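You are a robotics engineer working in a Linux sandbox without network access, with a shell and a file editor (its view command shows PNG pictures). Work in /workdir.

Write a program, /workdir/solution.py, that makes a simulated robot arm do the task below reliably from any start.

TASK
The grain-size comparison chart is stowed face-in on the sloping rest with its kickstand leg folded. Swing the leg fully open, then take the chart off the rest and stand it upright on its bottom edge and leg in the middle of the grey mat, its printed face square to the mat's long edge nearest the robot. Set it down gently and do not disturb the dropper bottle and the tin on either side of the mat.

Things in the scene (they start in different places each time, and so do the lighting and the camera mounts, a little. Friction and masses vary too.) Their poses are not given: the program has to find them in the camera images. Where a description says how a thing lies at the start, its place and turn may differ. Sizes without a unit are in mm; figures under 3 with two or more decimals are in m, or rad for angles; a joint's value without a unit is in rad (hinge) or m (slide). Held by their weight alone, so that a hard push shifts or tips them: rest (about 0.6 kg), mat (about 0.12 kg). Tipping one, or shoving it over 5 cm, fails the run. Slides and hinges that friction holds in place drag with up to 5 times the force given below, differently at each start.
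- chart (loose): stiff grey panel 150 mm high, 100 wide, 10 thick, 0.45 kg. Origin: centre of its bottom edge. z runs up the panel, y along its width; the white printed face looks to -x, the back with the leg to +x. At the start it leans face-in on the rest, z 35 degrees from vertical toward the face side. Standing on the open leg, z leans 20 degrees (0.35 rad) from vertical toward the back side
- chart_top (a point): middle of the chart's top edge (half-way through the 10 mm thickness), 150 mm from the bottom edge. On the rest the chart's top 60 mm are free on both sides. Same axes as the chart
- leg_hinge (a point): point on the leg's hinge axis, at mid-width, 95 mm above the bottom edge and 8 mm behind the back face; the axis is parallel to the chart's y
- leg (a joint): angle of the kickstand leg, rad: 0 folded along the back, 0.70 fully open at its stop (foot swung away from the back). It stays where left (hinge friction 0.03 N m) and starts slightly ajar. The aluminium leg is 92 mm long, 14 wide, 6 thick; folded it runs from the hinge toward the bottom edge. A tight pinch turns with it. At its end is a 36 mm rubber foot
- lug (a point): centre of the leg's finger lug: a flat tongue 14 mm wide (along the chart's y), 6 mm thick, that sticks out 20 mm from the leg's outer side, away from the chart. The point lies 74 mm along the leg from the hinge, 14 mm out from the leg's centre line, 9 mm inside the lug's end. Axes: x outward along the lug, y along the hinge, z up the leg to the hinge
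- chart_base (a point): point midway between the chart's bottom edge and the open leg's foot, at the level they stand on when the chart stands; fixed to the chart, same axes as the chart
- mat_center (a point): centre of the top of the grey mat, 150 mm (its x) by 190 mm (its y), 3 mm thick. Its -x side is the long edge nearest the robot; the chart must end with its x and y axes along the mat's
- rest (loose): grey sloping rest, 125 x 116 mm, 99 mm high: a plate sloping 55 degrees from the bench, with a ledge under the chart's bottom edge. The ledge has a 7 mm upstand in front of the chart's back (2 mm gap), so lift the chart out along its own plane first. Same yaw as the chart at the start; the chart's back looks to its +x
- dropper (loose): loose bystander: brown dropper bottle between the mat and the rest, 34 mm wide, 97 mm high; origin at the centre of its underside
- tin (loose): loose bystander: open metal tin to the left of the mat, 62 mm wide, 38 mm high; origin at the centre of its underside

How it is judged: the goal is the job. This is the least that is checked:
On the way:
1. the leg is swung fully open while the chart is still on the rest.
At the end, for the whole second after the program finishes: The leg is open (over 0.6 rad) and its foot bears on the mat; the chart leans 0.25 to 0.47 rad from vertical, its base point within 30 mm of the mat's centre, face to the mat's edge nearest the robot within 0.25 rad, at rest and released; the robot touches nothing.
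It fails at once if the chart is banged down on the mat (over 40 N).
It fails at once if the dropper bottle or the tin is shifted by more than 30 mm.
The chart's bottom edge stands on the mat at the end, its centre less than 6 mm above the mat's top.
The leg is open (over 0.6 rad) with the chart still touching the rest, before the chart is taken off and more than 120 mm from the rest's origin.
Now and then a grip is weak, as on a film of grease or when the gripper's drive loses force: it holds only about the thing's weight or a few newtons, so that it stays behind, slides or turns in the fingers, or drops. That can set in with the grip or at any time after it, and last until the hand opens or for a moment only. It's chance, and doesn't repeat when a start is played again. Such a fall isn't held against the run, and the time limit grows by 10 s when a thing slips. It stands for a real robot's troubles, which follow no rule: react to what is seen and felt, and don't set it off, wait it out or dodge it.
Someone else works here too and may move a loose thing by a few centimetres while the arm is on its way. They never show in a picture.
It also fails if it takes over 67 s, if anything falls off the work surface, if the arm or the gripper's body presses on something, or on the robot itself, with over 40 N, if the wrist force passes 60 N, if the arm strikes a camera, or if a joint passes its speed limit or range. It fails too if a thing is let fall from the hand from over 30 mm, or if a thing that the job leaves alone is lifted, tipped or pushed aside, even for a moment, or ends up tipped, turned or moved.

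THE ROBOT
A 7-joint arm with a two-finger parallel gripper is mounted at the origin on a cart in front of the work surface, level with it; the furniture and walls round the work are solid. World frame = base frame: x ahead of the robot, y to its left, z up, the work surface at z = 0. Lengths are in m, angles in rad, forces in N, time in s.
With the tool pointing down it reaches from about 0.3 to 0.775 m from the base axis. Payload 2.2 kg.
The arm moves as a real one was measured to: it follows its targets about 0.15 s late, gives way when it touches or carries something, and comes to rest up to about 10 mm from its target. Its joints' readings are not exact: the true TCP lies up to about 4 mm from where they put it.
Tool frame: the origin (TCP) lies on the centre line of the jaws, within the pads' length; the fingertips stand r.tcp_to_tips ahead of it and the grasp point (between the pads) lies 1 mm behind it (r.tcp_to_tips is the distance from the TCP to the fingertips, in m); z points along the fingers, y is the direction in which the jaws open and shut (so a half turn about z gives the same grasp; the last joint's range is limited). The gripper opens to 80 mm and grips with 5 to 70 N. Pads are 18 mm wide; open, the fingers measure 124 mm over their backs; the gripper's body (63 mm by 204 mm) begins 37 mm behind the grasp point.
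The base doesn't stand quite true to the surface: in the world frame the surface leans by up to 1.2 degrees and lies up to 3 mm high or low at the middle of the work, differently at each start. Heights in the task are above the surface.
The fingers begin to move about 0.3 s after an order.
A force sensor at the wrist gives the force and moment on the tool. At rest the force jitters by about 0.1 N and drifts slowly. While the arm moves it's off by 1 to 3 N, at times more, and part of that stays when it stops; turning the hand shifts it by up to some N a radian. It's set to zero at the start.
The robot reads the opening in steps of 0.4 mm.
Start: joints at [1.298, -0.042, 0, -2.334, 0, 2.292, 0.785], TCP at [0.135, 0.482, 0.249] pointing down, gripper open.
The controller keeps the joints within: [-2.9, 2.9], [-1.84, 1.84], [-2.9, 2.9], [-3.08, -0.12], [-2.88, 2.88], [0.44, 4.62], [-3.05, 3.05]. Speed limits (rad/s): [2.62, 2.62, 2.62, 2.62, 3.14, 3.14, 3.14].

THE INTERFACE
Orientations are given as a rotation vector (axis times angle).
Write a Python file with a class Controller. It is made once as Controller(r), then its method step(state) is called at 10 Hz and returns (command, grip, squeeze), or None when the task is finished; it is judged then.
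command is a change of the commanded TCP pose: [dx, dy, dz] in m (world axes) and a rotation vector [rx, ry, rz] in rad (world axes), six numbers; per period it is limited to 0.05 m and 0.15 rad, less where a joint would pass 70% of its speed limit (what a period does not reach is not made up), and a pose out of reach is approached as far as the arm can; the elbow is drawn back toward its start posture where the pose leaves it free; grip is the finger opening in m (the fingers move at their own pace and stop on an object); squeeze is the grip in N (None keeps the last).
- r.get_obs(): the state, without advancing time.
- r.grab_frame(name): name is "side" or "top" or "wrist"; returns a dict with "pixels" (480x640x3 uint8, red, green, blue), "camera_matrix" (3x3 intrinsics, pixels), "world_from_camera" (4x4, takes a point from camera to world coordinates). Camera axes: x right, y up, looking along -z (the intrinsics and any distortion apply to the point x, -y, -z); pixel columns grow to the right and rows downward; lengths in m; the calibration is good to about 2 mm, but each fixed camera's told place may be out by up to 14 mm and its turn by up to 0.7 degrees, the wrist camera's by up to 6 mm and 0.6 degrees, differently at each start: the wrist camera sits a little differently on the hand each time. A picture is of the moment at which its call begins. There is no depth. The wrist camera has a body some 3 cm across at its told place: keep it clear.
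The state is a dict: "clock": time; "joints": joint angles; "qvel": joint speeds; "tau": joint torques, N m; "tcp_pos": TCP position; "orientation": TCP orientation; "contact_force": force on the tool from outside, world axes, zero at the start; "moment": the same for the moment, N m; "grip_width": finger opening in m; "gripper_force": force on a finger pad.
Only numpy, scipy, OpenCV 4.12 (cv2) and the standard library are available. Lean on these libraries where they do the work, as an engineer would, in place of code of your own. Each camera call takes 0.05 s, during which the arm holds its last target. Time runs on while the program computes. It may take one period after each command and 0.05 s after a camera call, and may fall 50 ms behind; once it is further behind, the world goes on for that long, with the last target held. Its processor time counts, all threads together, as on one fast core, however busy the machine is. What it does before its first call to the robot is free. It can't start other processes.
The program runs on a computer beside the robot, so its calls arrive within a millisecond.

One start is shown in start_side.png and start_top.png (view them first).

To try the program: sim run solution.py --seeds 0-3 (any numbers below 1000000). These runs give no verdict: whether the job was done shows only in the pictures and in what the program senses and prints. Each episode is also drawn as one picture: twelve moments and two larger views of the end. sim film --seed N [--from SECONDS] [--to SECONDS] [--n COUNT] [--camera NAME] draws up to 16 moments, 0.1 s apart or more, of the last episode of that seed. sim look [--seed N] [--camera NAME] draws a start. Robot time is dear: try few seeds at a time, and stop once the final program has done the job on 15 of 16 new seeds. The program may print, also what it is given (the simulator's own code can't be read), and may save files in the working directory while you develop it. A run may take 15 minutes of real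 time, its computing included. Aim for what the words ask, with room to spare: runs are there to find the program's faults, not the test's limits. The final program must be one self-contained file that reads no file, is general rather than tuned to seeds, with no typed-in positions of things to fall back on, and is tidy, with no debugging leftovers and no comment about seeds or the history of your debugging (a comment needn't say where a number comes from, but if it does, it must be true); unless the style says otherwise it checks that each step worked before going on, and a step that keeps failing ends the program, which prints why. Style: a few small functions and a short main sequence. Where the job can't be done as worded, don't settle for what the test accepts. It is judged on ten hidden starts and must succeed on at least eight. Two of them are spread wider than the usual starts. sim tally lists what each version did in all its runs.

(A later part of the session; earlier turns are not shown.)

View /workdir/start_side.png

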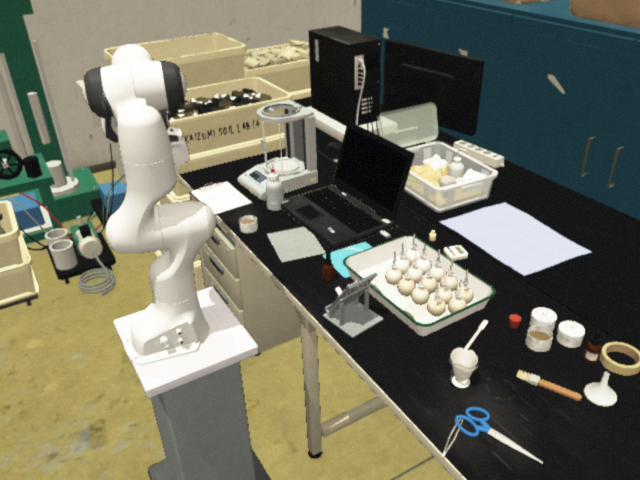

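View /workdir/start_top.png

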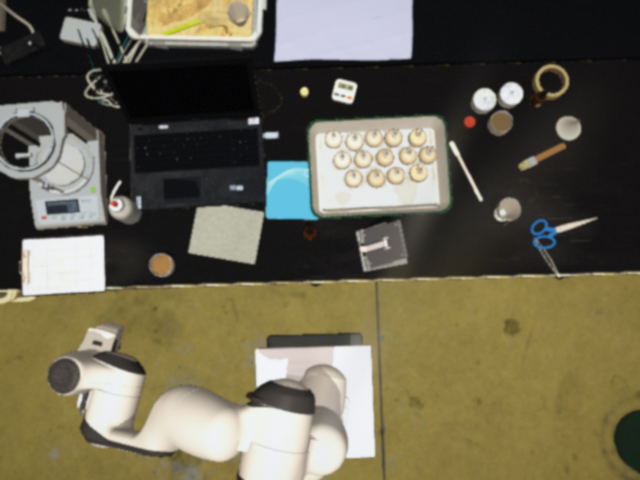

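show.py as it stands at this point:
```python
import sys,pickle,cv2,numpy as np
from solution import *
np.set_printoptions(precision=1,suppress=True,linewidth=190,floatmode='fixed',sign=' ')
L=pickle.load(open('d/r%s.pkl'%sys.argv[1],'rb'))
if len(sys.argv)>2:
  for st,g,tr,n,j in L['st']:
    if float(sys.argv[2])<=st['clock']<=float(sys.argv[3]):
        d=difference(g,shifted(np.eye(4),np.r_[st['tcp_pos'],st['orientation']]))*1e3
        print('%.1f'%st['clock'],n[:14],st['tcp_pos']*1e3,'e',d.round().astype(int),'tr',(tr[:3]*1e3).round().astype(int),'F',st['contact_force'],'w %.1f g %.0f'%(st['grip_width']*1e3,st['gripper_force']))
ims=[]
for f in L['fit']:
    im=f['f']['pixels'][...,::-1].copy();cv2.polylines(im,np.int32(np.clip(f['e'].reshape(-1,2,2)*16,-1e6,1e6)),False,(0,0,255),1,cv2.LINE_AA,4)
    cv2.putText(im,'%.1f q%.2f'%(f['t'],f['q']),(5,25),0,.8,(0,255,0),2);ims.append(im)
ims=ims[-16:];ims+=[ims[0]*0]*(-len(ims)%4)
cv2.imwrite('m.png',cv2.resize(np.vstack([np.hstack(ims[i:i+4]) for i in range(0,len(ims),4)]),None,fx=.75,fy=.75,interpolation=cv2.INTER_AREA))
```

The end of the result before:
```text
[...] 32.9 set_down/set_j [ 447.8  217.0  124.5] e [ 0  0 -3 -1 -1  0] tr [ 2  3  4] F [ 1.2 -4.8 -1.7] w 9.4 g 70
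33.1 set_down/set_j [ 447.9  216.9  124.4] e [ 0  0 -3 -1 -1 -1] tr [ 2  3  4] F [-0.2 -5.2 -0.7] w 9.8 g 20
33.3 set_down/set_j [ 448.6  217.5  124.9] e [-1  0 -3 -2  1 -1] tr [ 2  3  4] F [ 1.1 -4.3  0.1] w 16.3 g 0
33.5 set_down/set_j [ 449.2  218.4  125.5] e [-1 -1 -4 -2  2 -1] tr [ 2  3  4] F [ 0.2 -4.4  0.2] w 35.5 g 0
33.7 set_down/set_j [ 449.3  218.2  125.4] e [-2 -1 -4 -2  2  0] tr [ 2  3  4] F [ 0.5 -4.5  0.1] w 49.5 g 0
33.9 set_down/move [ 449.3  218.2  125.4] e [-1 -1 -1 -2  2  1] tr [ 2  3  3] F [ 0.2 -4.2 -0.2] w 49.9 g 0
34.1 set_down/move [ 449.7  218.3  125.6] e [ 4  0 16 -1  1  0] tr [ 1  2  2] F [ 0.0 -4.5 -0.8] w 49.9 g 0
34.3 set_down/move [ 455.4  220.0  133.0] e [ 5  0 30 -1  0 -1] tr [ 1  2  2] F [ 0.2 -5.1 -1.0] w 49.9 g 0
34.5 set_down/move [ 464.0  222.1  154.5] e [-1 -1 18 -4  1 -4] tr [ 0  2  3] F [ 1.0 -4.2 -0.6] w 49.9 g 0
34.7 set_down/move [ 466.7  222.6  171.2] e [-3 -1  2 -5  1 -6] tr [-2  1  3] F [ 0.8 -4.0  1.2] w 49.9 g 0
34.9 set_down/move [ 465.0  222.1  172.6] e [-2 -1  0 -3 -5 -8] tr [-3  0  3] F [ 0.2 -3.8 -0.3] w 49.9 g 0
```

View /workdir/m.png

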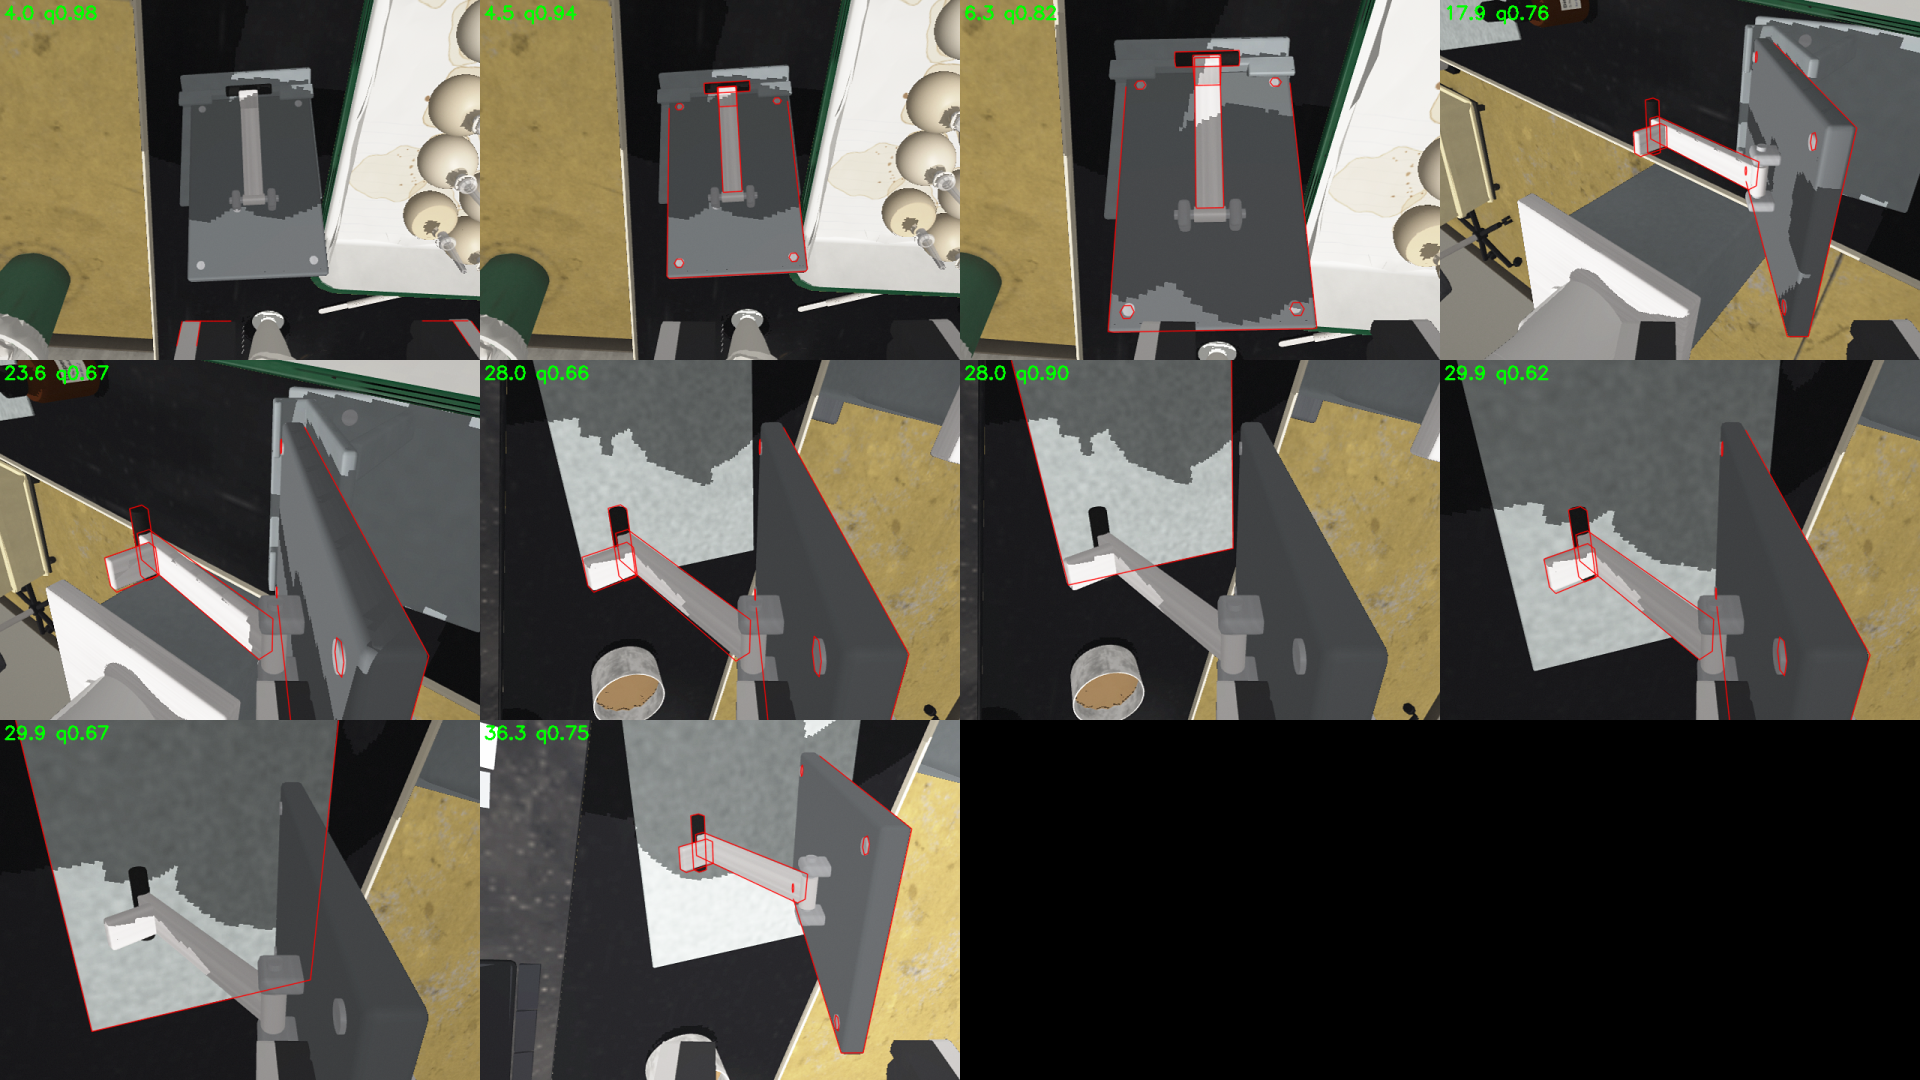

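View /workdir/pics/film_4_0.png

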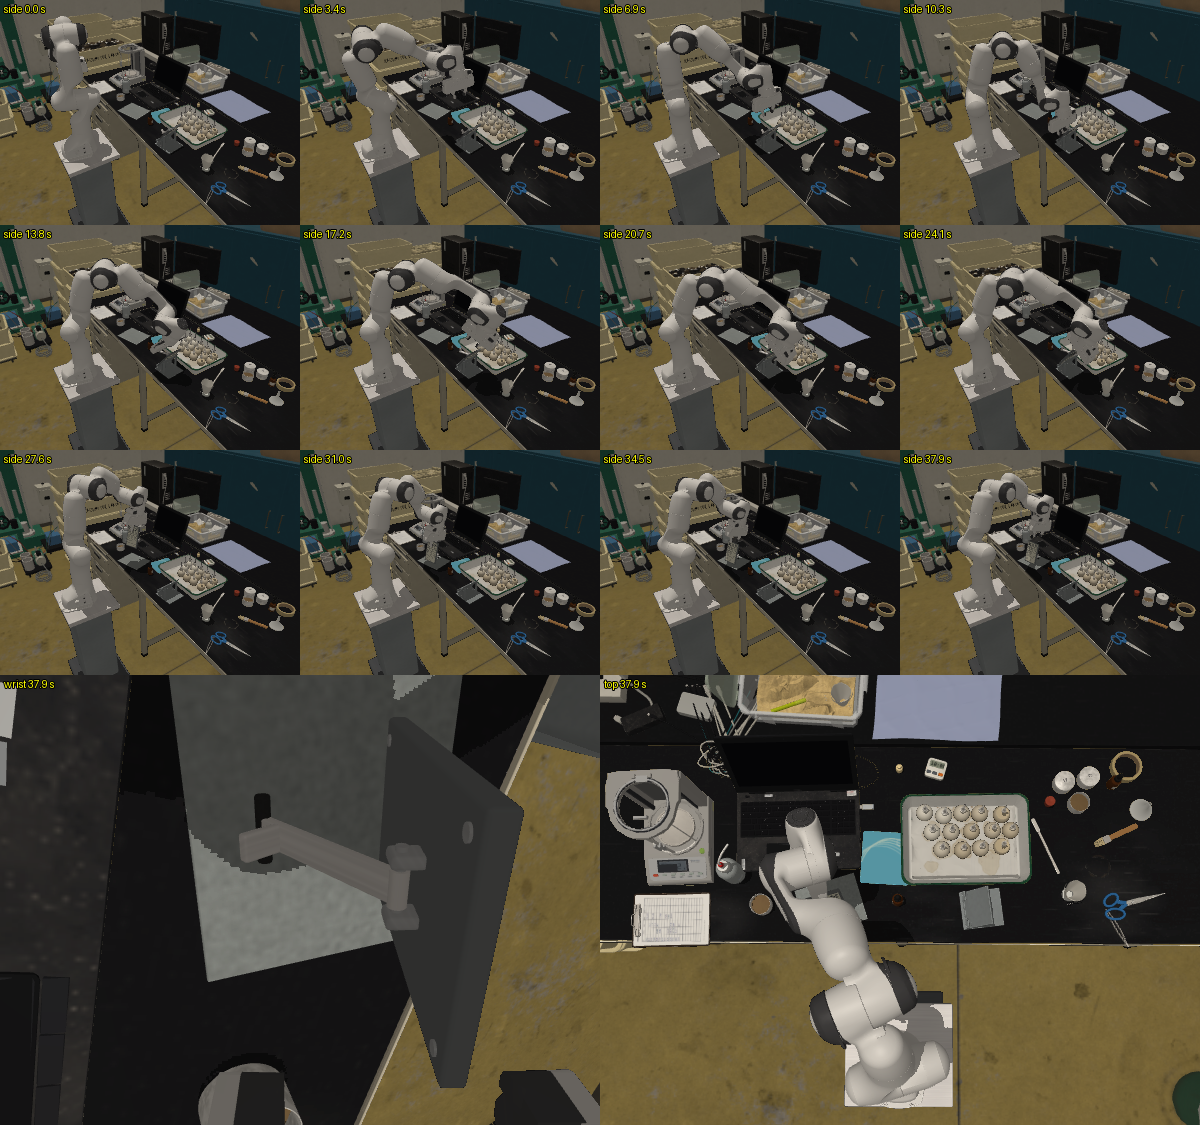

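```bash
cd /workdir; ./go 1-6
```

```text
seed 1: ran (52.5 s, 2.9 s of it while the program computed)
  peaks (forces smoothed over 0.04 s; joint_speed as a share of its limit): {'wrist_N': 7.77, 'joint_speed': 0.51}
  printed:
    spot [ 0.399 -0.268  1.808]
    spot [ 0.43   0.221 -0.3  ]
      4.0 fit <lamb [-1.7 -3.6 -3.1] [0. 0. 0. 0.] q 0.83
      4.5 fit chart [ 403.8 -282.8   24. ] [ 2.032 -0.636  0.02   0.138] q 0.95
      6.4 fit chart [ 403.6 -281.5   27. ] [ 2.009 -0.628  0.034  0.145] q 0.88
     11.4 stopped [ 1.663  1.2   -7.073] [ 0.392 -0.261  0.08 ]
     16.4 fit chart [ 398.6 -277.9   27.5] [ 2.008 -0.628  0.018  0.429] q 0.71
     19.0 fit chart [ 401.3 -281.4   28.5] [ 1.981 -0.63   0.046  0.397] q 0.91
     20.8 fit chart [ 402.3 -281.3   28. ] [ 2.012 -0.619  0.017  0.394] q 0.88
     31.7 fit chart [ 400.2 -277.9   29. ] [ 2.005 -0.625  0.012  0.695] q 0.76
     37.1 fit chart [-0.8 -0.6 -0.6] [-0.004  0.005  0.004  0.696] q 0.68
     42.5 fit chart [-0.5 -2.5  1.5] [0.015 0.003 0.004 0.69 ] q 0.61
     42.5 fit mat_o [442.9 201.7   1.5] [-0.24   0.008 -0.002  0.   ] q 0.87
     44.4 fit chart [-1.   0.2 -1.3] [-0.005  0.004  0.002  0.708] q 0.68
     44.4 fit mat_o [442.5 200.7   1.3] [-0.24   0.017  0.006  0.   ] q 0.71
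     47.5 stopped [-1.259  1.715  1.303] [0.446 0.2   0.122]
     50.9 fit chart [405.7 209.    2.8] [-0.232  0.355  0.001  0.694] q 0.77
    Done: the chart stands on the mat.
    log 42285
seed 2: ran (47.18 s, 2.83 s of it while the program computed)
  peaks (forces smoothed over 0.04 s; joint_speed as a share of its limit): {'wrist_N': 6.86, 'joint_speed': 0.58}; upsets: ['mat was moved 19 mm at 38.3 s']
  printed:
    spot [ 0.426 -0.25   1.658]
    spot [ 0.45   0.283 -0.   ]
      4.2 fit <lamb [-4.3  0.9 -1.9] [0. 0. 0. 0.] q 0.88
      4.7 fit chart [ 414.1 -245.6   23. ] [ 1.715 -0.633 -0.023  0.061] q 0.95
      6.6 fit chart [ 413.6 -245.8   23.4] [ 1.706 -0.634 -0.017  0.059] q 0.94
     18.3 fit chart [ 412.8 -245.1   23. ] [ 1.681 -0.622 -0.011  0.698] q 0.74
     22.9 fit chart [  1.5   7.  -16.5] [ 0.005  0.024 -0.023  0.712] q 0.59
     24.0 stopped [-0.195 -4.357  4.143] [ 0.418 -0.322  0.135]
     27.3 fit chart [ 411.5 -246.    34. ] [ 1.724 -0.708 -0.025  0.669] q 0.70
     32.6 fit chart [-0.5 -0.2 -1.5] [-0.007 -0.    -0.01   0.687] q 0.63
     37.4 fit chart [-0.2  0.5 -2.4] [-0.005 -0.003 -0.004  0.698] q 0.72
     37.4 fit mat_o [434.1 277.4   4. ] [ 0.035 -0.007 -0.018  0.   ] q 0.80
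     39.4 fit chart [-0.8 -0.4  0.4] [0.004 0.009 0.008 0.692] q 0.63
     39.4 fit mat_o [451.5 271.4   3.2] [ 0.031 -0.014 -0.034  0.   ] q 0.62
     41.9 stopped [0.078 0.939 1.119] [0.454 0.273 0.127]
     45.6 fit chart [412.1 273.3   6.4] [0.033 0.347 0.017 0.707] q 0.65
    Done: the chart stands on the mat.
    log 43927
seed 3: ran (37.89 s, 2.34 s of it while the program computed)
  peaks (forces smoothed over 0.04 s; joint_speed as a share of its limit): {'wrist_N': 5.82, 'joint_speed': 0.58}; upsets: ['mat was moved 25 mm at 26.6 s']
  printed:
    spot [ 0.417 -0.324  1.658]
    spot [ 0.444  0.269 -0.15 ]
      4.2 fit <lamb [ 1.1  0.7 -4.2] [0. 0. 0. 0.] q 0.86
      4.7 fit chart [ 417.7 -301.4   22.2] [ 1.698 -0.614 -0.022  0.081] q 0.92
      6.4 fit chart [ 417.8 -301.2   23.3] [ 1.684 -0.614 -0.012  0.082] q 0.80
     18.8 fit chart [ 416.4 -297.    23. ] [ 1.665 -0.624 -0.016  0.699] q 0.64
     23.0 fit chart [ 0.1 -3.2  1.1] [ 0.013  0.001 -0.003  0.682] q 0.65
     27.9 fit chart [ 0.3 -2.9  0.4] [ 0.012 -0.003 -0.005  0.688] q 0.62
     27.9 fit mat_o [428.1 274.1   0.2] [-0.078 -0.02  -0.009  0.   ] q 0.76
     29.8 fit chart [ 0.  -1.  -1.5] [-0.005 -0.004 -0.005  0.7  ] q 0.63
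     29.8 fit mat_o [428.2 277.5  -0.9] [-0.081 -0.016 -0.023  0.   ] q 0.66
     32.7 stopped [-1.085 -1.267  1.209] [0.431 0.278 0.121]
     36.3 fit chart [390.9 280.6   0.6] [-0.069  0.32   0.014  0.702] q 0.74
    Done: the chart stands on the mat.
    log 37850
seed 4: ran (35.52 s, 2.37 s of it while the program computed)
  peaks (forces smoothed over 0.04 s; joint_speed as a share of its limit): {'wrist_N': 7.15, 'joint_speed': 0.61}
  printed:
    spot [ 0.416 -0.197  1.508]
    spot [0.426 0.236 0.3  ]
      3.9 fit <lamb [1.4 0.5 2.5] [0. 0. 0. 0.] q 0.77
      4.4 fit chart [ 430.7 -196.3   30.4] [ 1.606 -0.615  0.014  0.121] q 0.99
      6.1 fit chart [ 430.7 -196.5   29.5] [ 1.598 -0.621  0.019  0.124] q 0.90
     12.1 stopped [ 0.689  0.592 -7.542] [ 0.427 -0.165  0.11 ]
     16.8 fit chart [ 426.2 -194.5   31.6] [ 1.608 -0.614  0.006  0.692] q 0.72
     21.2 fit chart [-0.8 -0.5 -2.1] [ 0.006  0.002 -0.002  0.703] q 0.68
     25.6 fit chart [ 0.6  0.9 -6.6] [ 0.01  -0.009  0.013  0.702] q 0.66
     25.6 fit mat_o [439.8 237.    4. ] [ 0.287  0.    -0.001  0.   ] q 0.88
     27.5 fit chart [ 0.6  2.4 -9.8] [ 0.003 -0.008  0.024  0.703] q 0.67
     27.5 fit mat_o [439.7 237.2   3.2] [ 0.286  0.01  -0.007  0.   ] q 0.71
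     30.6 stopped [ 1.648  1.331 -0.081] [0.445 0.24  0.131]
     34.0 fit chart [402.9 225.9   5.5] [0.3   0.348 0.013 0.682] q 0.73
    Done: the chart stands on the mat.
    log 29291
seed 5: ran (37.88 s, 2.63 s of it while the program computed)
  peaks (forces smoothed over 0.04 s; joint_speed as a share of its limit): {'wrist_N': 7.77, 'joint_speed': 0.47}
  printed:
    spot [ 0.443 -0.19   1.358]
    spot [ 0.43   0.135 -0.3  ]
      4.0 fit <lamb [4.1 1.8 1.1] [0. 0. 0. 0.] q 1.00
      4.5 fit chart [ 455.5 -184.5   22.4] [ 1.422 -0.63  -0.007  0.051] q 0.96
      6.3 fit chart [ 455.8 -184.1   21.9] [ 1.426 -0.647 -0.01   0.041] q 0.93
     13.1 stopped [ 0.06  -1.278 -7.086] [ 0.456 -0.157  0.105]
     17.6 fit chart [ 450.5 -183.9   22.1] [ 1.41  -0.63   0.009  0.711] q 0.79
     22.6 fit chart [-1.4 -1.9  2.6] [0.013 0.013 0.002 0.693] q 0.72
     27.4 fit chart [-0.5  0.2 -0.1] [-0.01   0.002  0.002  0.706] q 0.67
     27.4 fit mat_o [432.8 139.3   3.5] [-0.226  0.012  0.014  0.   ] q 0.93
     29.4 fit chart [ 0.  -1.5  2.6] [0.006 0.003 0.007 0.687] q 0.67
     29.4 fit mat_o [467.1 124.8  10.2] [-0.217  0.016  0.015  0.   ] q 0.52
     29.4 fit mat_o [467.1 129.8   4.9] [-0.257 -0.003  0.007  0.   ] q 0.49
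     29.4 fit mat_o [432.6 137.3   4.1] [-0.225  0.003  0.027  0.   ] q 0.66
     32.7 stopped [ 0.731 -3.215 -1.623] [0.433 0.139 0.123]
     36.3 fit chart [393.6 150.9   4.2] [-0.24   0.345  0.022  0.692] q 0.69
    Done: the chart stands on the mat.
    log 69688
seed 6: ran (37.23 s, 2.38 s of it while the program computed)
  peaks (forces smoothed over 0.04 s; joint_speed as a share of its limit): {'wrist_N': 6.97, 'joint_speed': 0.53}
  printed:
    spot [ 0.43  -0.284  1.508]
    spot [ 0.445  0.205 -0.3  ]
      4.2 fit <lamb [ 0.8  2.3 -6.1] [0. 0. 0. 0.] q 0.84
      4.7 fit chart [ 426.1 -268.9   27.9] [ 1.527 -0.622  0.009  0.105] q 0.99
      6.5 fit chart [ 426.2 -268.6   28.1] [ 1.526 -0.622  0.01   0.115] q 0.93
     18.1 fit chart [ 424.3 -267.2   29.8] [ 1.506 -0.615  0.018  0.692] q 0.75
     22.6 fit chart [-1.1  0.1 -2.3] [-0.007  0.004 -0.007  0.707] q 0.64
     27.4 fit chart [ 0.6 -2.  -0.1] [ 0.014 -0.004 -0.004  0.685] q 0.74
     27.4 fit mat_o [449.  212.1   5.6] [-0.313  0.005  0.01   0.   ] q 0.93
     29.3 fit chart [ 0.6 -2.   0.2] [ 0.013 -0.002 -0.002  0.684] q 0.72
     29.3 fit mat_o [449.1 212.9   5. ] [-0.313  0.003 -0.002  0.   ] q 0.63
     32.2 stopped [-1.648 -3.261 -0.753] [0.451 0.214 0.127]
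     35.6 fit chart [411.3 228.7   5.9] [-0.32   0.355  0.009  0.699] q 0.67
    Done: the chart stands on the mat.
    log 73031
seed 1 drawn, picture: /workdir/pics/film_10_1.png
seed 2 drawn, picture: /workdir/pics/film_10_2.png
seed 3 drawn, picture: /workdir/pics/film_10_3.png
seed 4 drawn, picture: /workdir/pics/film_10_4.png
seed 5 drawn, picture: /workdir/pics/film_10_5.png
seed 6 drawn, picture: /workdir/pics/film_10_6.png
6 run
```

```bash
cd /workdir; python3 show.py 42285 9.8 12.5; echo; python3 show.py 29291 19.5 31 | awk 'NR%5==0'; echo; python3 show.py 43927 20.6 25.5; sim film --seed 1 --from 10 --to 12.5 --n 12 --camera wrist;  sim film --seed 2 --from 21 --to 25.5 --n 16 --camera wrist
```

View /workdir/m.png

```text
9.8 open_leg/set_j [ 399.9 -267.3   65.2] e [-3  1  3 -6  3  3] tr [ 3 -4  0] F [ 0.8  1.1  0.1] w 49.9 g 0
9.9 open_leg/set_j [ 400.0 -267.2   65.2] e [-3  1  3 -7  3  3] tr [ 3 -4  0] F [ 0.5  0.8 -0.1] w 43.8 g 0
10.0 open_leg/set_j [ 400.0 -267.1   65.1] e [-3  1  3 -8  4  4] tr [ 3 -4  0] F [ 0.6  1.2 -0.1] w 34.4 g 0
10.1 open_leg/set_j [ 400.0 -267.0   65.0] e [-3  1  3 -8  4  4] tr [ 3 -4  0] F [ 0.6  0.9 -0.1] w 24.2 g 0
10.2 open_leg/set_j [ 399.9 -267.1   65.0] e [-2  1  3 -9  5  4] tr [ 3 -4  0] F [-0.5  0.8  1.2] w 14.4 g 1
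10.3 open_leg/set_j [ 399.8 -267.1   64.9] e [ -2   1   3 -10   5   4] tr [ 3 -4  0] F [ 0.5  1.0  1.2] w 14.0 g 20
10.4 open_leg/follo [ 399.8 -267.1   64.9] e [-3  1  4 -7  6  3] tr [ 3 -4  1] F [ 0.3  1.3  0.9] w 14.0 g 20
10.5 open_leg/follo [ 399.8 -267.2   64.9] e [-3  1  4  2 11  2] tr [ 2 -3  1] F [ 0.2  1.0  1.0] w 14.0 g 20
10.6 open_leg/follo [ 399.8 -267.2   65.0] e [-3  2  5 17 18  0] tr [ 1 -3  2] F [ 0.4  1.5  0.1] w 14.0 g 20
10.7 open_leg/follo [ 399.9 -267.2   65.0] e [-3  3  6 36 28 -1] tr [ 1 -3  3] F [-0.4  1.3 -0.8] w 13.6 g 20
10.8 open_leg/follo [ 399.9 -267.1   65.1] e [-4  4  8 60 41 -1] tr [ 0 -3  4] F [ 0.1  1.2 -1.6] w 14.0 g 20
10.9 open_leg/follo [ 399.5 -266.8   65.9] e [-4  5 10 84 53  0] tr [-1 -2  5] F [ 2.1  0.1 -2.5] w 14.0 g 20
11.0 open_leg/follo [ 398.2 -265.9   67.5] e [ -3   5  10 102  55  -1] tr [-1 -2  7] F [ 1.6  0.1 -4.4] w 14.0 g 20
11.1 open_leg/follo [ 396.4 -264.9   69.8] e [ -2   5  11 115  51  -5] tr [-1 -1  8] F [ 2.1  0.3 -4.8] w 14.0 g 20
11.2 open_leg/follo [ 394.5 -263.8   72.9] e [  0   5  11 120  47  -8] tr [-1 -1  9] F [ 1.6  1.2 -5.4] w 14.0 g 20
11.3 open_leg/follo [ 392.8 -262.4   76.4] e [  1   5  10 120  44  -9] tr [-1  0 10] F [ 1.2  2.6 -5.7] w 14.0 g 20
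11.4 open_leg/set_j [ 391.7 -260.6   80.3] e [  3   1   0   0 -16  -4] tr [-1  0 10] F [ 1.7  1.2 -7.1] w 13.6 g 20
11.5 open_leg/set_j [ 391.0 -258.7   84.7] e [  4  -1  -4 -42 -35  -3] tr [-1  0 10] F [ 0.3  1.1 -6.2] w 13.6 g 20
11.6 open_leg/set_j [ 391.6 -259.0   85.6] e [  3  -1  -5 -46 -34  -2] tr [-1  0 10] F [-0.4  0.7 -5.1] w 13.6 g 20
11.7 open_leg/set_j [ 392.0 -257.9   84.6] e [  3  -2  -4 -43 -29  -4] tr [-1  0 10] F [ 0.3 -0.4 -3.9] w 13.6 g 20
11.8 open_leg/set_j [ 393.5 -257.9   85.3] e [  1  -2  -5 -40 -24  -6] tr [-1  0 10] F [ 1.0  1.0 -0.3] w 20.0 g 0
11.9 open_leg/set_j [ 394.4 -258.1   86.8] e [  0  -2  -6 -38 -21  -7] tr [-1  0 10] F [ 0.6  1.1  0.0] w 29.5 g 0
12.0 open_leg/set_j [ 394.8 -258.3   87.6] e [  0  -2  -7 -37 -20  -7] tr [-1  0 10] F [ 1.2  0.6 -0.2] w 39.3 g 0
12.1 open_leg/set_j [ 394.8 -258.3   87.6] e [  0  -2  -7 -37 -20  -7] tr [-1  0 10] F [ 0.8  0.7 -0.2] w 48.0 g 0
12.2 open_leg/set_j [ 394.9 -258.2   87.6] e [  0  -2  -7 -37 -20  -7] tr [-1  0 10] F [ 1.1  0.8 -0.2] w 49.9 g 0
12.3 open_leg/set_j [ 395.0 -258.1   87.6] e [  0  -2  -7 -37 -20  -7] tr [-1  0 10] F [ 0.8  0.8 -0.3] w 49.9 g 0
12.4 open_leg/move [ 395.0 -258.0   87.6] e [  0  -3  -2 -37 -20  -7] tr [-1 -1  8] F [ 0.8  0.5 -0.0] w 49.9 g 0

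19.9 pick_up/move [ 428.6 -267.2  135.1] e [ 1  0 -1  4 11 -3] tr [-1 -1  3] F [ 0.4  0.4 -0.4] w 9.4 g 70
20.4 pick_up/move [ 428.4 -267.9  135.3] e [ 2 -8 12  3 12 -1] tr [ 0 -2  4] F [-0.1  2.3 -4.6] w 9.4 g 70
20.9 pick_up/move [ 432.8 -279.5  148.7] e [-3  2  1 11 21  7] tr [-2 -3 10] F [-0.0  0.7 -4.7] w 9.4 g 70
21.7 set_down/move [ 430.1 -277.9  151.2] e [  -1   21   25 -146  -10    0] tr [-2 -2 10] F [-0.5  0.5 -5.7] w 9.4 g 70
22.2 set_down/move [ 439.2 -219.4  227.0] e [ -13   22   25 -269  -57  -18] tr [-2 -2 10] F [ 2.4  2.8 -4.6] w 9.4 g 70
22.7 set_down/move [ 421.9 -193.6  256.4] e [  4  -1  -1 -24 -29  -4] tr [-1 -6  4] F [ 0.7  0.7 -6.0] w 9.4 g 70
23.2 set_down/move [ 426.6 -195.7  252.1] e [ 0  5  3  3  4 -8] tr [ 1 -4  7] F [ 0.2  1.4 -5.4] w 9.4 g 70
23.7 set_down/move [ 434.2 -153.0  251.8] e [  -7   78    2  -44   54 -252] tr [ 1 -4  8] F [-0.0 -0.6 -4.8] w 9.4 g 70
24.2 set_down/move [ 429.3   23.8  251.7] e [  -2   93    1  -37   73 -366] tr [ 1 -4  8] F [ 3.0  4.5 -6.5] w 9.4 g 70
24.7 set_down/move [ 424.0  189.4  255.0] e [   4   44   -4    6   83 -186] tr [ 1 -4  8] F [ 1.6  4.9 -7.2] w 9.4 g 70
25.2 set_down/move [ 429.2  231.0  251.8] e [-1  6  0 28 30 -3] tr [ 2  1  7] F [ 1.6  1.4 -5.5] w 9.4 g 70
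26.0 set_down/move [ 428.3  237.9  251.2] e [  2  -1 -14   4  -4  18] tr [ 1  4  7] F [ 1.3  1.8 -4.9] w 9.4 g 70
26.5 set_down/move [ 431.5  240.0  198.3] e [ 12  -1 -41 -15 -45  17] tr [ 1  4  7] F [ 0.1  2.3 -4.5] w 9.4 g 70
27.0 set_down/move [ 442.1  242.6  154.6] e [  2  -4  -1 -12 -35  17] tr [ 6  1  7] F [ 1.7  2.1 -5.4] w 9.4 g 70
27.5 set_down/move [ 447.6  241.0  152.5] e [-3 -2 -1  3 -5  3] tr [ 3 -2  6] F [ 1.6  1.7 -5.8] w 9.4 g 70
28.4 set_down/move [ 442.6  238.1  144.1] e [ 2  2 -3  2  4  1] tr [ 2 -2  6] F [ 1.2  0.9 -5.7] w 9.4 g 70
28.9 set_down/move [ 443.1  237.2  142.5] e [ 2  2 -2  6 10 -5] tr [ 4  0  3] F [ 1.6  1.3 -5.9] w 9.4 g 70
29.4 set_down/move [ 444.2  237.4  140.6] e [ 1  2 -1 10 10 -7] tr [ 6  4  2] F [ 1.1  1.4 -5.6] w 9.4 g 70
29.9 set_down/move [ 445.4  239.6  137.0] e [-1  0 -2  1  2 -1] tr [ 5  5  3] F [ 1.6  1.5 -5.4] w 9.4 g 70
30.4 set_down/move [ 444.4  239.6  132.1] e [ 0  0 -4  0 -5  0] tr [ 6  5  2] F [ 1.5  2.1 -5.9] w 9.4 g 70
30.9 set_down/set_j [ 445.6  239.9  131.0] e [-1  0 -3 -1 -1  0] tr [ 6  5  1] F [ 1.3  1.1  0.0] w 9.8 g 20

20.6 pick_up/set_ja [ 418.7 -318.2  126.0] e [ 1  1 -1  5  3 -4] tr [-3 -2  3] F [-0.6 -0.0 -0.2] w 49.9 g 0
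20.8 pick_up/set_ja [ 418.5 -318.2  126.7] e [ 1  1 -2  5  5 -4] tr [-3 -2  3] F [-0.6 -0.2 -0.2] w 49.9 g 0
20.9 pick_up/set_ja [ 418.4 -318.0  126.6] e [ 1  0 -2  5  6 -3] tr [-3 -2  3] F [-0.6 -0.5 -0.4] w 49.9 g 0
20.9 pick_up/set_ja [ 418.4 -317.8  126.4] e [ 1  0 -2  4  6 -3] tr [-3 -2  3] F [-0.4 -0.6 -0.4] w 43.8 g 0
21.1 pick_up/set_ja [ 418.5 -317.7  126.3] e [ 1  0 -2  4  7 -3] tr [-3 -2  3] F [-0.5 -0.1 -0.1] w 34.4 g 0
21.1 pick_up/set_ja [ 418.6 -317.7  126.4] e [ 1  0 -2  4  8 -3] tr [-3 -2  3] F [-0.7 -0.5 -0.6] w 24.2 g 0
21.2 pick_up/set_ja [ 418.6 -317.6  126.4] e [ 1  0 -2  3  8 -2] tr [-3 -2  3] F [-0.5 -0.4 -0.5] w 14.4 g 0
21.4 pick_up/set_ja [ 418.7 -317.7  126.4] e [ 1  0 -2  3  9 -2] tr [-3 -2  3] F [-0.3 -0.7 -0.3] w 9.4 g 70
21.4 pick_up/set_ja [ 418.7 -317.6  126.5] e [ 1  0 -2  2  9 -2] tr [-3 -2  3] F [-0.4 -1.0 -0.7] w 9.4 g 70
21.6 pick_up/move [ 418.7 -317.6  126.5] e [ 1  0 -1  2 10 -2] tr [-3 -2  3] F [-0.1 -0.8 -0.8] w 9.4 g 70
21.6 pick_up/move [ 418.7 -317.7  126.5] e [ 1 -2  0  2 10 -1] tr [-3 -2  2] F [-0.6 -0.9 -0.9] w 9.4 g 70
21.8 pick_up/move [ 418.7 -317.6  126.5] e [ 1 -4  3  1 10 -1] tr [-2 -2  2] F [-0.5 -0.5 -1.6] w 9.4 g 70
21.9 pick_up/move [ 418.6 -317.7  126.5] e [ 1 -6  6  1 10 -1] tr [-2 -2  2] F [-0.1 -0.3 -1.9] w 9.4 g 70
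21.9 pick_up/move [ 418.5 -317.9  126.5] e [ 2 -8  9  1 11 -1] tr [-2 -3  2] F [-0.2  0.9 -3.3] w 9.4 g 70
22.1 pick_up/move [ 418.4 -318.6  126.8] e [ 2 -9 12  3 11 -2] tr [-1 -4  3] F [-0.4  1.3 -4.2] w 9.4 g 70
22.1 pick_up/move [ 419.0 -321.3  128.2] e [ 1 -7 12  8 13 -2] tr [-1 -4  5] F [-1.2  1.5 -3.2] w 9.4 g 70
22.2 pick_up/move [ 420.4 -325.5  130.8] e [ 0 -4 10 16 18 -2] tr [-1 -5  6] F [-1.2 -0.1 -4.6] w 9.4 g 70
22.4 pick_up/move [ 421.5 -329.0  134.1] e [-1  0  7 20 21 -2] tr [-1 -5  8] F [-0.5  0.9 -4.2] w 9.4 g 70
22.4 pick_up/move [ 421.9 -330.9  137.1] e [-1  2  4 19 21 -3] tr [-2 -4  9] F [-0.9  0.2 -4.4] w 9.4 g 70
22.6 pick_up/move [ 421.8 -332.0  139.1] e [-1  3  2 18 19 -3] tr [-2 -3  9] F [-0.3 -0.5 -5.1] w 9.4 g 70
22.6 pick_up/move [ 421.3 -332.3  140.2] e [-1  3  1 17 15 -3] tr [-2 -3  9] F [-0.7 -0.8 -4.7] w 9.4 g 70
22.8 pick_up/move [ 420.7 -331.5  140.9] e [ 0  2  0 13 10 -3] tr [-2 -2  9] F [-0.9 -0.4 -4.8] w 9.4 g 70
22.9 pick_up/move [ 420.4 -330.5  141.4] e [ 0  2 -1  9  6 -3] tr [-2 -2  9] F [-0.7 -0.3 -5.2] w 9.4 g 70
23.1 pick_up/move [ 419.9 -329.2  141.9] e [ 1  1 -2  5  1 -1] tr [-2 -2  9] F [-0.8 -0.4 -4.7] w 9.4 g 70
23.2 pick_up/move [ 419.7 -329.1  142.0] e [ 1  2 -4  4  0 -1] tr [-2 -2  8] F [-0.3 -0.3 -4.7] w 9.4 g 70
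23.3 pick_up/move [ 419.9 -328.7  142.1] e [ 0  3 -6  3 -1 -1] tr [-2 -2  8] F [-0.4 -0.2 -4.5] w 9.4 g 70
23.4 pick_up/move [ 420.2 -328.2  142.1] e [ 0  4 -8  3 -1 -1] tr [-2 -2  7] F [-0.4 -0.4 -4.6] w 9.4 g 70
23.5 pick_up/move [ 420.3 -327.1  141.2] e [  0   5 -10   1  -2  -2] tr [-2 -1  6] F [-0.1 -0.6 -4.6] w 9.4 g 70
23.6 pick_up/move [ 419.7 -325.2  139.0] e [  0   4 -10  -4  -6  -3] tr [-2 -1  5] F [-0.3 -0.7 -4.4] w 9.4 g 70
23.7 pick_up/move [ 418.8 -323.4  136.4] e [ 1  4 -9 -8 -9 -4] tr [-1 -1  4] F [ 0.4 -2.1 -0.1] w 9.4 g 70
23.8 pick_up/move [ 418.7 -323.4  136.3] e [  1   5 -10  -9  -9  -4] tr [-1 -1  3] F [ 0.4 -3.4 -0.0] w 9.4 g 70
23.9 pick_up/move [ 418.6 -322.9  136.0] e [  1   5 -11 -10 -10  -4] tr [-1  0  1] F [-0.3 -4.1  1.0] w 9.4 g 70
24.0 pick_up/set_ja [ 418.4 -321.7  135.5] e [  1   2  -8 -12 -11  -6] tr [-1  0  1] F [-0.2 -4.4  4.1] w 9.4 g 70
24.1 pick_up/set_ja [ 418.3 -320.6  134.8] e [  1   1  -7 -13 -11  -6] tr [-1  0  1] F [ 0.3 -4.3  6.0] w 9.8 g 20
24.2 pick_up/set_ja [ 418.3 -320.6  134.8] e [  1   1  -7 -13 -11  -6] tr [-1  0  1] F [ 0.6 -3.6  3.1] w 9.8 g 20
24.3 pick_up/set_ja [ 418.3 -320.6  134.7] e [  1   1  -7 -13 -11  -6] tr [-1  0  1] F [ 0.2 -3.5  3.1] w 9.8 g 20
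24.4 pick_up/set_ja [ 418.0 -319.9  133.5] e [  2   0  -6 -13 -11  -6] tr [-1  0  1] F [-0.2 -2.6 -0.3] w 16.3 g 1
24.5 pick_up/set_ja [ 417.8 -319.1  131.9] e [  2   0  -5 -14 -11  -6] tr [-1  0  1] F [-0.3 -2.0 -0.0] w 25.7 g 0
24.6 pick_up/set_ja [ 417.5 -317.8  131.2] e [  2  -2  -4 -16 -13  -7] tr [-1  0  1] F [-0.6 -0.5 -0.6] w 35.5 g 0
24.7 pick_up/set_ja [ 417.6 -316.9  130.9] e [  2  -3  -4 -17 -13  -8] tr [-1  0  1] F [-0.4 -0.7 -0.8] w 45.4 g 0
24.8 pick_up/set_ja [ 417.7 -316.8  130.9] e [  2  -3  -4 -17 -13  -9] tr [-1  0  1] F [-0.5 -0.4 -0.4] w 49.5 g 0
24.9 pick_up/set_ja [ 417.6 -316.9  130.9] e [  2  -3  -4 -17 -13  -8] tr [-1  0  1] F [-0.7 -0.4 -0.3] w 49.9 g 0
25.0 pick_up/move [ 417.5 -317.0  130.9] e [  2  -4  -1 -17 -13  -8] tr [ 0 -1  0] F [-0.6 -0.6 -0.2] w 49.9 g 0
25.1 pick_up/move [ 417.5 -317.0  130.9] e [  3  -9   6 -17 -13  -8] tr [ 0 -2 -1] F [-0.3 -0.6 -0.1] w 49.9 g 0
25.2 pick_up/move [ 417.5 -317.6  130.9] e [  3 -16  15 -16 -12  -7] tr [ 1 -2 -2] F [-0.2 -0.2 -0.5] w 49.9 g 0
25.3 pick_up/move [ 418.2 -320.6  132.6] e [  3 -19  23 -12  -8  -4] tr [ 1 -2 -2] F [-1.6 -0.7 -2.1] w 49.9 g 0
25.4 pick_up/move [ 421.3 -328.3  137.4] e [  1 -17  25  -1   4   3] tr [ 1 -2 -2] F [-0.7 -0.1 -1.0] w 49.9 g 0
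picture: /workdir/pics/part_0_1.png
picture: /workdir/pics/part_1_2.png
```

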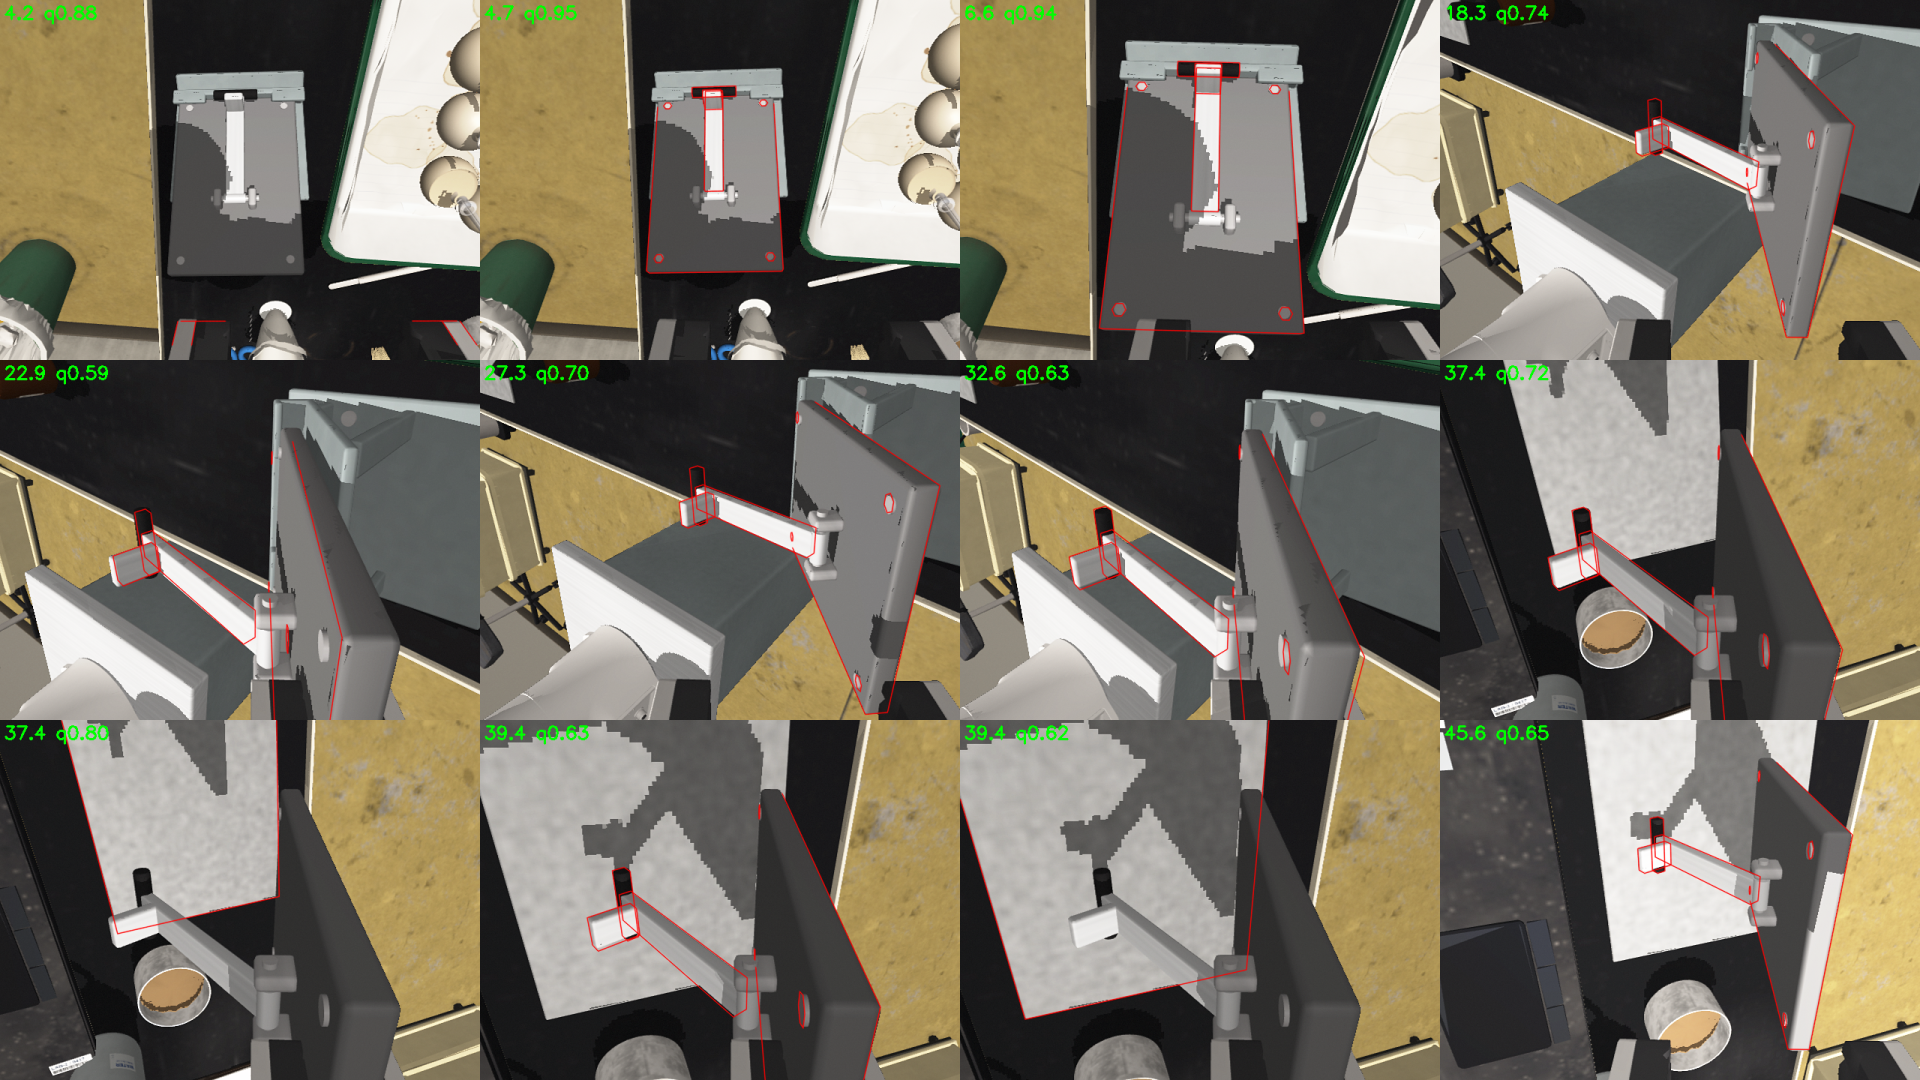

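View /workdir/pics/part_0_1.png

```bash
cd /workdir; python3 show.py 29291; cp m.png m2.png
```

View /workdir/m2.png

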